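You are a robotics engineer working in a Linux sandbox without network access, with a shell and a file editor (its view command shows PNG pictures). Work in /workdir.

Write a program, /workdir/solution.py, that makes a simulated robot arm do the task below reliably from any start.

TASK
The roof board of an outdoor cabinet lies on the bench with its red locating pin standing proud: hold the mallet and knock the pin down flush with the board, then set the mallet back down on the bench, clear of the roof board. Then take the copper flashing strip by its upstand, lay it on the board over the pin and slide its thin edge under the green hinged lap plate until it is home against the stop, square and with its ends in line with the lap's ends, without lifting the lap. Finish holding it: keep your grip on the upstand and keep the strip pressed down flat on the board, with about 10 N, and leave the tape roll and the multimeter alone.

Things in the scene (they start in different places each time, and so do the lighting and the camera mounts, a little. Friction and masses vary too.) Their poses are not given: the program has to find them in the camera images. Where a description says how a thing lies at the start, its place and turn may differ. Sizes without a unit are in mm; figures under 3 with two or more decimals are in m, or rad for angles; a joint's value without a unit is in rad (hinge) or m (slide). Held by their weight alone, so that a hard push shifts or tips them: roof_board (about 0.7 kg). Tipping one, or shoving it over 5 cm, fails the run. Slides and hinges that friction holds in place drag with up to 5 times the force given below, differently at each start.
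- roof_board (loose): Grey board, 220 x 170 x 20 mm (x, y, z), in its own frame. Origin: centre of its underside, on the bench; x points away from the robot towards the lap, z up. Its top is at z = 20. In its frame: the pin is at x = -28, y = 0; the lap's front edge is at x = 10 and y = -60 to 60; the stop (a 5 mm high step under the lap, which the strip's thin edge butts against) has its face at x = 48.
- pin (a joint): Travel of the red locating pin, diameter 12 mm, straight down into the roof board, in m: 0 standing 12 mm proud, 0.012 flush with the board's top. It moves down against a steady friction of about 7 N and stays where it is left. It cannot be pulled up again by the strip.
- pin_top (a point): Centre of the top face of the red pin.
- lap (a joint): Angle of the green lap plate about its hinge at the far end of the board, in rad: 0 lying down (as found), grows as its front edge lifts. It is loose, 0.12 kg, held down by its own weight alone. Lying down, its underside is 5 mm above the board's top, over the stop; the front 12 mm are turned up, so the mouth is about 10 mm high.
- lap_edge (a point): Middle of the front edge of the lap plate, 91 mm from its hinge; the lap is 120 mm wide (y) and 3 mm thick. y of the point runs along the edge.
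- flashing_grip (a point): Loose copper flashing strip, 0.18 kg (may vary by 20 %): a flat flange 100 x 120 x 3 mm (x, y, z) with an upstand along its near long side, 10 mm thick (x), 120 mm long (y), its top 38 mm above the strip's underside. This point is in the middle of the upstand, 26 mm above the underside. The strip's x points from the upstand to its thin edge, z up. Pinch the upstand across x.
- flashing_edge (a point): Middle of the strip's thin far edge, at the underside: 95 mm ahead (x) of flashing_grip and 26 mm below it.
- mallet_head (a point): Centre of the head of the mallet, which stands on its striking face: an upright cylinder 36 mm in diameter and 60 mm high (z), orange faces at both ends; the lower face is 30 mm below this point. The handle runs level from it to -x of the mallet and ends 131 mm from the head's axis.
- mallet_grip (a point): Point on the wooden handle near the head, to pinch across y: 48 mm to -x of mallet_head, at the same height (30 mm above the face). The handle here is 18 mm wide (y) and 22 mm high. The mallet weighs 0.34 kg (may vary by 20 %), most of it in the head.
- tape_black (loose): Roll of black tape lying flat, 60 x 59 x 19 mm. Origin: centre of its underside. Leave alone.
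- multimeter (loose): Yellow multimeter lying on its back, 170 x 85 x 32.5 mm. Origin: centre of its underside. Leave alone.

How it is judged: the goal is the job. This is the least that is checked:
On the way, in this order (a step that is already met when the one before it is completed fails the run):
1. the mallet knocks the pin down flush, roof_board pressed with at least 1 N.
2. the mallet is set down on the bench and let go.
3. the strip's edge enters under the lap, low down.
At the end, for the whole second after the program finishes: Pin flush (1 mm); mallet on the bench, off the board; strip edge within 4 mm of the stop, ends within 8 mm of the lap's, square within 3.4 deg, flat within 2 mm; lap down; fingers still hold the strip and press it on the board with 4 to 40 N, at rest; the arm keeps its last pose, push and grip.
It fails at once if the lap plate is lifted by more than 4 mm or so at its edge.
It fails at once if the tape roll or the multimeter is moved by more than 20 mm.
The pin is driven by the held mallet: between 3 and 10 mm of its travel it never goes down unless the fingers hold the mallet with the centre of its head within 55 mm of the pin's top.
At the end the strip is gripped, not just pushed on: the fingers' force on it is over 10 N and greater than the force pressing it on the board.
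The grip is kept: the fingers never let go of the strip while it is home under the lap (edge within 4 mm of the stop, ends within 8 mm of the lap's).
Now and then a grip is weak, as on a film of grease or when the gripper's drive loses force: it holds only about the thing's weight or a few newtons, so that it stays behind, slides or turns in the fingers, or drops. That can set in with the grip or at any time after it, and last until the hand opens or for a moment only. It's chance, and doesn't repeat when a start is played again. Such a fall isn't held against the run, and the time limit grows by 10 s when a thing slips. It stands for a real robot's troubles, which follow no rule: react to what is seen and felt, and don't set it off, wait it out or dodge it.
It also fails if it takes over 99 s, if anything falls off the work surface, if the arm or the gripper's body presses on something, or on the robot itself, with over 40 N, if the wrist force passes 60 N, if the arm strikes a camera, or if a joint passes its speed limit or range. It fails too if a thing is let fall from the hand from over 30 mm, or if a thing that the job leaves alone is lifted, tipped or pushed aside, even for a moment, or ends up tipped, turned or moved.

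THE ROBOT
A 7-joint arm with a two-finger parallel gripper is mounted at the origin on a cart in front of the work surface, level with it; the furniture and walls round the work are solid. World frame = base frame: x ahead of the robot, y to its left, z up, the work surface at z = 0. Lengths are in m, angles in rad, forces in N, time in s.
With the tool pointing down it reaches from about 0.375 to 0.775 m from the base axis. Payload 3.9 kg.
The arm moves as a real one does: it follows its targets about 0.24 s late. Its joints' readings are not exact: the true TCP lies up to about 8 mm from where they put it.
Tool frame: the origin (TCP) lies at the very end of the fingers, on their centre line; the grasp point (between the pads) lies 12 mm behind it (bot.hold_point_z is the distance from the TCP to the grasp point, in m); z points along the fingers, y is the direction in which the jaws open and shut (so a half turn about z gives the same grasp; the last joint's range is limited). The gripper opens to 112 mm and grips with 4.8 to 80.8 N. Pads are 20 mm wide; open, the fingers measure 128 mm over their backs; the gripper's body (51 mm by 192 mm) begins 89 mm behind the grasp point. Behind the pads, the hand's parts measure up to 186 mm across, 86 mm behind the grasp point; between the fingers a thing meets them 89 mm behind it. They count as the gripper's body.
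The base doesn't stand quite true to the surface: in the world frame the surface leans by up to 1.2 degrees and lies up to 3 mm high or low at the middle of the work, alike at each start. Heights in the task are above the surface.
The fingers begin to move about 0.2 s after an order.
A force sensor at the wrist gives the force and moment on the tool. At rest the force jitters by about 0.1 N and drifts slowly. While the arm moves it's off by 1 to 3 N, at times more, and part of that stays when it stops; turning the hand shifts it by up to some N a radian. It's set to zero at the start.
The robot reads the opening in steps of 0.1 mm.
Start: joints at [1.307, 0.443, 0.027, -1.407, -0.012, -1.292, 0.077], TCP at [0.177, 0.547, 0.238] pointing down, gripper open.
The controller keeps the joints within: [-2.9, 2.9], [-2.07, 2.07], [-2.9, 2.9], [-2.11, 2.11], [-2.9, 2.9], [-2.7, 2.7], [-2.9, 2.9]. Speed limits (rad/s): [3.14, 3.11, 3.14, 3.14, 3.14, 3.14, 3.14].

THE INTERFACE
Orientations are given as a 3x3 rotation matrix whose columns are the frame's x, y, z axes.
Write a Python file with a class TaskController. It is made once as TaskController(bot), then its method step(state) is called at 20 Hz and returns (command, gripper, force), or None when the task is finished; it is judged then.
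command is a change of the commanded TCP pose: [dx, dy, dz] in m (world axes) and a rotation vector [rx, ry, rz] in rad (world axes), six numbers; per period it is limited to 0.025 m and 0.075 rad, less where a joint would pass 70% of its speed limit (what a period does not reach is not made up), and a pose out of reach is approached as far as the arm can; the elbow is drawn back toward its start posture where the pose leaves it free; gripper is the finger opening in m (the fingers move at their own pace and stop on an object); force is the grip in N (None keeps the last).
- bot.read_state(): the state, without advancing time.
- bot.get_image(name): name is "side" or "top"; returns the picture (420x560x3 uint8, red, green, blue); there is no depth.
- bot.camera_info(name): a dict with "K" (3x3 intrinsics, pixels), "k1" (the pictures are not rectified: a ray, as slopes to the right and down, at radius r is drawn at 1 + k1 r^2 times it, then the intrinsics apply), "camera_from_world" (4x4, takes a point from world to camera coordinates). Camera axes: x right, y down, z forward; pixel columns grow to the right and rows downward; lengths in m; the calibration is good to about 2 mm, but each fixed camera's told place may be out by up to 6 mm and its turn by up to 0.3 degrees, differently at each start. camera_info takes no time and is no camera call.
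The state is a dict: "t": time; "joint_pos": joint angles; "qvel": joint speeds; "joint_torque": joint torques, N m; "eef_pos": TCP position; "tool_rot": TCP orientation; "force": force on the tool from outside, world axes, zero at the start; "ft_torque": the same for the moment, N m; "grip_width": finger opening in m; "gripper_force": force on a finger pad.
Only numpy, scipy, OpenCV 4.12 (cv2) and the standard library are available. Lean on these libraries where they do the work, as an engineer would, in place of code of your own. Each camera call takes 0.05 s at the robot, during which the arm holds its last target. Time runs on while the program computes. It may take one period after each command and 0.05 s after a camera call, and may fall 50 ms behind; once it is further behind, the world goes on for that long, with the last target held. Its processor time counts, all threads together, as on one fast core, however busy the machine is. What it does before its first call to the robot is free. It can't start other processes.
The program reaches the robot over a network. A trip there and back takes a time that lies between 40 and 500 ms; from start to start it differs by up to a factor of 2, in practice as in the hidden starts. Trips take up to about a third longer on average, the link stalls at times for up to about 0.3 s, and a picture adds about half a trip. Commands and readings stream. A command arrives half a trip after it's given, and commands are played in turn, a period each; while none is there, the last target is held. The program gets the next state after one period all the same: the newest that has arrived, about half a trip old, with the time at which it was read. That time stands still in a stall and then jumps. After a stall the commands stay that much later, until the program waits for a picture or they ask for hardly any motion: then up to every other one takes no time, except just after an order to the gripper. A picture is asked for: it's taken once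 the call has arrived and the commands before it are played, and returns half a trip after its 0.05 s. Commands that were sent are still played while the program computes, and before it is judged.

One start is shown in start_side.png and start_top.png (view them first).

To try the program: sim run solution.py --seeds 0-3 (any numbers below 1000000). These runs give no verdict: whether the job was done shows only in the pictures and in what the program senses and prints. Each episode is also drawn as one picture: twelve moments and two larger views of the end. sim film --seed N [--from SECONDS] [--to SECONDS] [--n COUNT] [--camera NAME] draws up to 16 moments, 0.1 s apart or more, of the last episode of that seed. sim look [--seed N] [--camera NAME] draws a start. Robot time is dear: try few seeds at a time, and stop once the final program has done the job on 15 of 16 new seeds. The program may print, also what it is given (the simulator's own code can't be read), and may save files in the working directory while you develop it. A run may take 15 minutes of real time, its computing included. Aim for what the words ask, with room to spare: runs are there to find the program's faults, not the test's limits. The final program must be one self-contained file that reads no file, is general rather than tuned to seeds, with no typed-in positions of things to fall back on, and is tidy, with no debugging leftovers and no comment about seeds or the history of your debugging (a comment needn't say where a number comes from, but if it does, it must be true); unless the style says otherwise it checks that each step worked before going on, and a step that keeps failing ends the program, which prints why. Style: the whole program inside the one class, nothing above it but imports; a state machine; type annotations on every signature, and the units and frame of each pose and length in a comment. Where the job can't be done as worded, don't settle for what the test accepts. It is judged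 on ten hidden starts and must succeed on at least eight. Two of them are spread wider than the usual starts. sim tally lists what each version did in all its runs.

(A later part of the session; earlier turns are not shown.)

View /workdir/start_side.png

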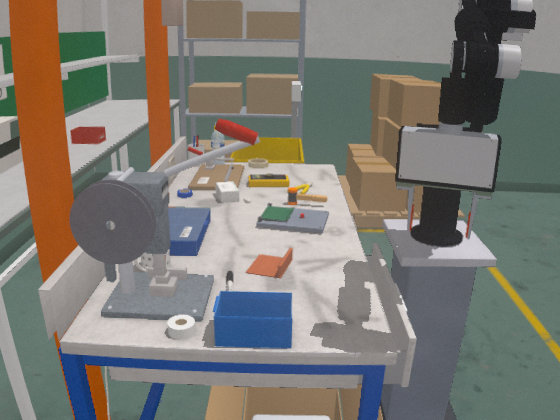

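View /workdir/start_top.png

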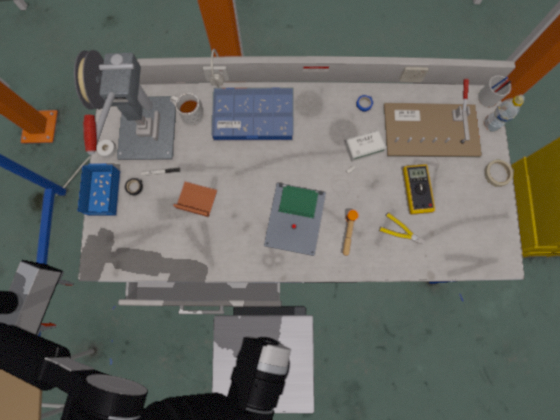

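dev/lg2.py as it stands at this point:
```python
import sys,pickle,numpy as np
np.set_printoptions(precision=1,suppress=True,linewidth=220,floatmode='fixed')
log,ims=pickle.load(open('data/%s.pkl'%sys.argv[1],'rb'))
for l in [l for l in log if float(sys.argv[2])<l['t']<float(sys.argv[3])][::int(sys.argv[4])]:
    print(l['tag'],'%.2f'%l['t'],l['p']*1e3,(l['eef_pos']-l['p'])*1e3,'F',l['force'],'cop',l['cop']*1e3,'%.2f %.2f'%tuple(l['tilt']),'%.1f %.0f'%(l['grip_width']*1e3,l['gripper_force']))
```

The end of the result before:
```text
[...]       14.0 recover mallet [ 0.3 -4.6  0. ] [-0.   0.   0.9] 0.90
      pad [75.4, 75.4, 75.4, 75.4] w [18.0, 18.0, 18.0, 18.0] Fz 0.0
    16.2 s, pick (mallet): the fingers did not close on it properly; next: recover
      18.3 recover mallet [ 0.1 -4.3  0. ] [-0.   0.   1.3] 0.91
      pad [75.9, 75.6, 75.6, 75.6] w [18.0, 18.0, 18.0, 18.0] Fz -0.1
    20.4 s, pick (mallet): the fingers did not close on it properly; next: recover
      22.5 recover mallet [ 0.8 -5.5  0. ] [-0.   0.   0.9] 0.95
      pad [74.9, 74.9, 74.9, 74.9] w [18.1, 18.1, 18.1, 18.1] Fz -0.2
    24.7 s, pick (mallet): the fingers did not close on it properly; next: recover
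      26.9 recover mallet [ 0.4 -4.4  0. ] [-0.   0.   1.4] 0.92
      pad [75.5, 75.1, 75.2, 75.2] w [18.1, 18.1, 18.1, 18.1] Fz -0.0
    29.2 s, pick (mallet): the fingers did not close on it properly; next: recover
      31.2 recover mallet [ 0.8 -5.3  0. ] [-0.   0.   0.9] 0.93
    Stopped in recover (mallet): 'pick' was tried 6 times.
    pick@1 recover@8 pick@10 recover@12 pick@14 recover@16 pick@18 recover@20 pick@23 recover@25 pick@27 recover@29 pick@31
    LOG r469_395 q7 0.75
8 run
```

```bash
cd /workdir; ls data/t*; python3 dev/lg2.py $(basename data/t57*.pkl .pkl) 77 109 8
```

```text
data/t410.pkl
data/t417.pkl
data/t468.pkl
data/t469.pkl
data/t473.pkl
data/t502.pkl
data/t508.pkl
data/t576.pkl
lay 77.03 [387.8 -79.8  41.4] [-3.1 -0.8 20.0] F [-0.2 -0.5 -1.4] cop [73.4 26.9] -0.92 0.00 9.7 60
lay 77.45 [387.8 -79.8  41.4] [-0.6  0.4  3.7] F [-0.1  0.3 -1.7] cop [ 35.3 -29.2] -0.92 0.00 9.7 60
lay 77.84 [387.8 -79.8  40.9] [0.1 0.3 1.4] F [0.2 0.3 0.2] cop [-12.9 -15.9] -0.92 0.00 9.7 60
lay 78.25 [387.8 -79.8  39.5] [0.2 0.3 2.6] F [ 0.1 -0.1 -0.1] cop [-20.1   7.5] -0.92 0.00 9.7 60
lay 78.65 [387.8 -79.8  38.4] [0.7 0.3 2.6] F [ 0.4 -0.2  0.1] cop [-6.6  8.9] -0.92 0.00 9.7 60
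lay 79.03 [387.8 -79.8  37.6] [1.2 0.3 2.6] F [ 0.3 -0.2  0.2] cop [-37.7  24.9] -0.92 0.00 9.7 60
lay 79.46 [387.8 -79.8  36.3] [0.9 0.3 2.6] F [-0.2 -0.4 -0.2] cop [-13.4  26.0] -0.92 0.00 9.7 60
lay 79.81 [387.8 -79.8  35.3] [0.3 0.3 2.6] F [-0.2 -0.2  0.3] cop [ 1.4 14.5] -0.92 0.00 9.7 60
lay 80.25 [387.8 -79.8  36.0] [0.3 0.2 0.7] F [-0.8  0.1  4.1] cop [-8.2 16.5] -0.92 0.00 9.7 60
insert 80.62 [393.2 -80.0  36.2] [-5.1  0.4 -0.1] F [-2.0  0.5 10.5] cop [-24.6   7.4] -0.92 0.00 9.7 60
insert 81.02 [400.4 -80.4  36.5] [-12.3   0.8  -0.4] F [-2.0  0.4 10.3] cop [-25.6   6.8] -0.92 0.00 9.7 60
insert 81.42 [407.6 -80.8  36.7] [-14.1   0.1  -0.7] F [-1.4  0.1  9.3] cop [-17.1   6.0] -0.92 0.00 9.7 60
insert 81.85 [414.7 -81.2  36.8] [-13.1   0.8  -0.7] F [-1.6 -0.2  7.0] cop [ 7.3 11.4] -0.92 0.00 9.7 60
insert 82.25 [421.9 -81.5  36.8] [-12.1   1.0   0.1] F [-1.3 -0.0  3.8] cop [8.3 3.5] -0.92 0.00 9.7 60
insert 82.61 [429.1 -81.9  36.8] [-12.5   1.0   0.3] F [-0.6 -0.2  3.2] cop [-23.7  10.7] -0.92 0.00 9.7 60
insert 83.06 [431.8 -82.1  36.8] [-7.7  0.0 -0.8] F [-2.3 -0.1  9.9] cop [ 2.5 18.4] -0.92 0.00 9.7 60
insert 83.39 [431.8 -82.1  36.9] [-3.4 -0.6 -1.2] F [-4.0  0.1 18.4] cop [-33.4   9.7] -0.92 0.00 9.8 61
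insert 84.90 [433.5 -82.5  37.0] [-0.1  0.8 -0.4] F [-1.0 -0.3  8.2] cop [-5.2  8.5] -0.62 0.02 9.7 60
insert 85.39 [435.8 -83.0  37.1] [-2.2  1.2 -0.6] F [-1.9  0.1  9.0] cop [-3.7  7.3] -0.62 0.02 9.7 60
insert 85.78 [438.1 -83.5  37.3] [-3.1  1.4 -0.8] F [-2.1  0.1  9.4] cop [1.2 8.6] -0.62 0.02 9.7 60
insert 86.16 [440.4 -84.1  37.5] [-4.1  1.5 -1.1] F [-2.2  0.2 10.0] cop [ 4.2 10.8] -0.62 0.02 9.7 60
insert 86.55 [441.0 -84.2  37.8] [-3.2  1.1 -1.4] F [-2.5  0.5 10.5] cop [1.8 5.0] -0.62 0.02 9.7 60
press 86.99 [441.0 -84.2  37.7] [-1.5  0.6 -1.2] F [-3.3  0.2 10.5] cop [3.3 4.8] -0.53 0.02 9.7 60
press 87.35 [440.9 -84.2  37.5] [-1.0  0.2 -0.5] F [-6.0 -0.9 10.0] cop [-6.6  9.9] -0.42 0.02 9.7 60
press 87.80 [440.9 -84.2  37.4] [-1.0  0.2 -0.4] F [-5.8 -1.0 10.3] cop [-9.1 11.2] -0.32 0.02 9.7 60
press 88.20 [440.9 -84.2  37.2] [-1.0  0.2 -0.4] F [-5.8 -0.7 10.0] cop [-7.1  8.2] -0.20 0.02 9.7 60
press 88.58 [440.8 -84.2  37.0] [-1.0  0.2 -0.4] F [-6.1 -0.9 10.0] cop [-3.1 10.5] -0.09 0.02 9.7 60
press 88.99 [440.8 -84.2  36.9] [-0.9  0.2 -0.5] F [-6.0 -0.7  9.9] cop [-4.9  7.9] 0.01 0.02 9.7 60
press 89.38 [440.8 -84.2  36.7] [-0.9  0.2 -0.4] F [-6.0 -0.8 10.0] cop [-2.5 10.4] 0.13 0.02 9.7 60
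press 89.80 [440.8 -84.2  36.5] [-0.9  0.2 -0.4] F [-5.9 -0.7 10.3] cop [-7.3  7.1] 0.24 0.02 9.7 60
press 90.20 [440.7 -84.2  36.3] [-0.9  0.2 -0.4] F [-5.8 -0.3 11.4] cop [-18.8   7.8] 0.35 0.02 9.7 60
press 90.59 [440.7 -84.2  36.9] [-0.9  0.3 -1.0] F [-6.1 -0.3 13.3] cop [-30.7   5.0] 0.38 0.02 9.7 60
press 90.97 [440.7 -84.2  36.9] [-0.8  0.3 -1.0] F [-5.3 -0.7  9.5] cop [-26.1   7.0] 0.38 0.02 9.7 60
press 91.40 [440.7 -84.2  35.0] [-0.8  0.3  1.0] F [-4.7 -0.9  7.8] cop [-13.7  10.7] 0.38 0.02 9.7 60
press 91.76 [440.7 -84.2  34.9] [-0.8  0.3  1.1] F [-4.7 -0.9  7.7] cop [-13.7   8.5] 0.38 0.02 9.7 60
press 92.19 [440.7 -84.2  37.4] [-0.9  0.2 -1.6] F [-8.3  1.2 29.1] cop [-63.3   2.7] 0.38 0.02 9.7 60
press 92.58 [440.7 -84.2  38.6] [-0.8  0.2 -2.8] F [-6.8  0.0 16.6] cop [-56.1   2.8] 0.38 0.02 9.7 60
press 93.00 [440.7 -84.2  35.4] [-0.7  0.2  1.1] F [-4.6 -0.8  5.0] cop [-21.5  13.8] 0.38 0.02 9.7 60
press 93.20 [440.7 -84.2  36.1] [-0.7  0.7  1.1] F [-2.4 -0.1 -0.4] cop [-10.5 -15.0] 0.38 0.02 9.7 60
press 93.74 [440.7 -84.2  34.8] [-0.7  0.5  1.3] F [-5.3  0.4  4.0] cop [-25.3  -1.7] 0.38 0.02 9.7 60
press 94.19 [440.7 -84.2  34.7] [0.2 0.4 1.4] F [-4.0  0.3  1.7] cop [-37.7  20.7] 0.38 0.02 9.7 60
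press 94.56 [440.7 -84.2  36.9] [ 0.1  0.4 -1.0] F [-6.8  1.6  8.9] cop [-70.4   3.4] 0.38 0.02 9.7 60
press 94.97 [440.7 -84.2  36.9] [ 0.1  0.4 -1.0] F [-5.8  1.8 12.0] cop [-71.5   3.3] 0.38 0.02 9.7 60
press 95.39 [440.7 -84.2  35.2] [0.2 0.3 1.1] F [-3.9  1.2  0.2] cop [-33.0  18.7] 0.38 0.02 9.7 60
press 95.78 [440.7 -84.2  35.5] [0.6 0.2 1.2] F [-2.8 -0.4  0.5] cop [-21.9   1.0] 0.38 0.02 9.7 60
press 96.15 [440.7 -84.2  35.1] [0.6 0.4 1.3] F [-0.9  0.0  0.4] cop [-33.5  13.6] 0.38 0.02 9.7 60
press 96.57 [440.7 -84.2  34.6] [0.5 0.3 1.5] F [-0.3 -0.0  1.2] cop [-18.0  18.5] 0.38 0.02 9.7 60
press 97.00 [440.7 -84.2  36.8] [ 0.4  0.2 -1.0] F [-2.2  1.7 14.4] cop [-75.2   1.8] 0.38 0.02 9.7 60
press 97.38 [440.7 -84.2  37.3] [ 0.4  0.2 -1.4] F [-1.9  1.2 12.3] cop [-80.2   0.9] 0.38 0.02 9.7 60
press 97.79 [440.7 -84.2  36.0] [ 0.5 -0.2  1.1] F [-1.0 -0.1 -0.3] cop [-19.7  16.5] 0.38 0.02 9.7 60
press 98.05 [440.7 -84.2  36.3] [0.5 0.4 1.2] F [-0.2 -0.1  0.3] cop [-36.5   2.6] 0.38 0.02 9.7 60
press 98.58 [440.7 -84.2  35.9] [0.5 0.3 1.3] F [0.4 0.1 0.2] cop [-33.8  16.0] 0.38 0.02 9.7 60
press 99.00 [440.7 -84.2  35.3] [-0.1  0.4  1.4] F [ 0.3 -0.1  0.1] cop [-35.6   5.8] 0.38 0.02 9.7 60
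press 99.34 [440.7 -84.2  35.0] [-0.3  0.5  1.5] F [ 0.0 -0.2 -0.3] cop [-24.0  17.9] 0.38 0.02 9.7 60
press 99.80 [440.7 -84.2  34.5] [0.3 0.3 1.6] F [ 0.3 -0.1  0.3] cop [-19.0  10.2] 0.38 0.02 9.7 60
press 100.12 [440.7 -84.2  34.2] [0.4 0.3 1.8] F [-0.2 -0.0  3.0] cop [-74.9   9.3] 0.38 0.02 9.7 60
press 100.54 [440.7 -84.2  36.9] [ 0.4  0.3 -1.0] F [-2.2  1.1 12.9] cop [-81.4   2.3] 0.38 0.02 9.7 60
press 100.97 [440.7 -84.2  37.3] [ 0.4  0.2 -1.4] F [-2.2  3.8 16.1] cop [-81.5   0.7] 0.38 0.02 9.7 60
press 101.40 [440.7 -84.2  36.9] [ 0.4 -0.3 -1.0] F [0.0 2.2 9.2] cop [-78.3  11.6] 0.38 0.02 9.7 60
press 101.77 [440.7 -84.2  36.9] [ 0.4 -0.4 -1.0] F [-0.9  0.3 10.3] cop [-78.1  13.8] 0.38 0.02 9.7 60
press 103.29 [440.7 -84.2  36.9] [ 0.4 -0.4 -1.0] F [-4.2  2.8 22.9] cop [-80.3  11.0] 0.42 0.02 9.7 60
press 103.72 [440.7 -84.2  37.7] [ 0.4 -0.4 -1.9] F [-4.3  2.7 23.1] cop [-81.0   6.6] 0.42 0.02 9.7 60
press 104.06 [440.7 -84.2  38.5] [ 0.4 -0.4 -2.6] F [-3.1  1.8 14.6] cop [-79.3   9.3] 0.42 0.02 9.7 60
press 104.52 [440.7 -84.2  35.3] [ 0.4 -0.2  1.1] F [ 0.6 -0.3  0.0] cop [-60.1  64.8] 0.42 0.02 9.7 60
press 104.87 [440.7 -84.2  36.5] [-0.2  0.2  1.2] F [-0.4 -0.3  0.2] cop [-8.3  1.4] 0.42 0.02 9.7 60
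press 105.28 [440.7 -84.2  35.9] [-0.3  0.4  1.3] F [ 0.4 -0.2 -0.1] cop [-17.4  20.4] 0.42 0.02 9.7 60
press 105.70 [440.7 -84.2  35.8] [0.3 0.5 1.4] F [-0.0 -0.1  0.2] cop [-10.4   3.7] 0.42 0.02 9.7 60
press 106.12 [440.7 -84.2  35.5] [0.5 0.4 1.5] F [-0.4 -0.2  0.0] cop [-10.0   8.8] 0.42 0.02 9.7 60
press 106.50 [440.7 -84.2  35.2] [0.5 0.4 1.6] F [-0.2 -0.0 -0.1] cop [-7.8  1.0] 0.42 0.02 9.7 60
press 106.89 [440.7 -84.2  34.4] [0.4 0.3 1.8] F [ 0.2 -0.1 -0.1] cop [-1.1  0.3] 0.42 0.02 9.7 60
press 107.31 [440.7 -84.2  34.0] [0.4 0.2 1.9] F [-0.7  0.3  5.8] cop [-56.4  15.3] 0.42 0.02 9.7 60
press 107.68 [440.7 -84.2  37.3] [ 0.4  0.2 -1.4] F [-2.4  1.4 17.0] cop [-80.8   3.1] 0.42 0.02 9.7 60
press 108.08 [440.7 -84.2  38.5] [ 0.5  0.1 -2.6] F [-0.8  3.4 14.9] cop [-82.4   5.2] 0.42 0.02 9.7 60
press 108.52 [440.7 -84.2  36.9] [ 0.4 -0.4 -1.0] F [0.3 2.2 9.2] cop [-77.0  11.6] 0.42 0.02 9.7 60
```

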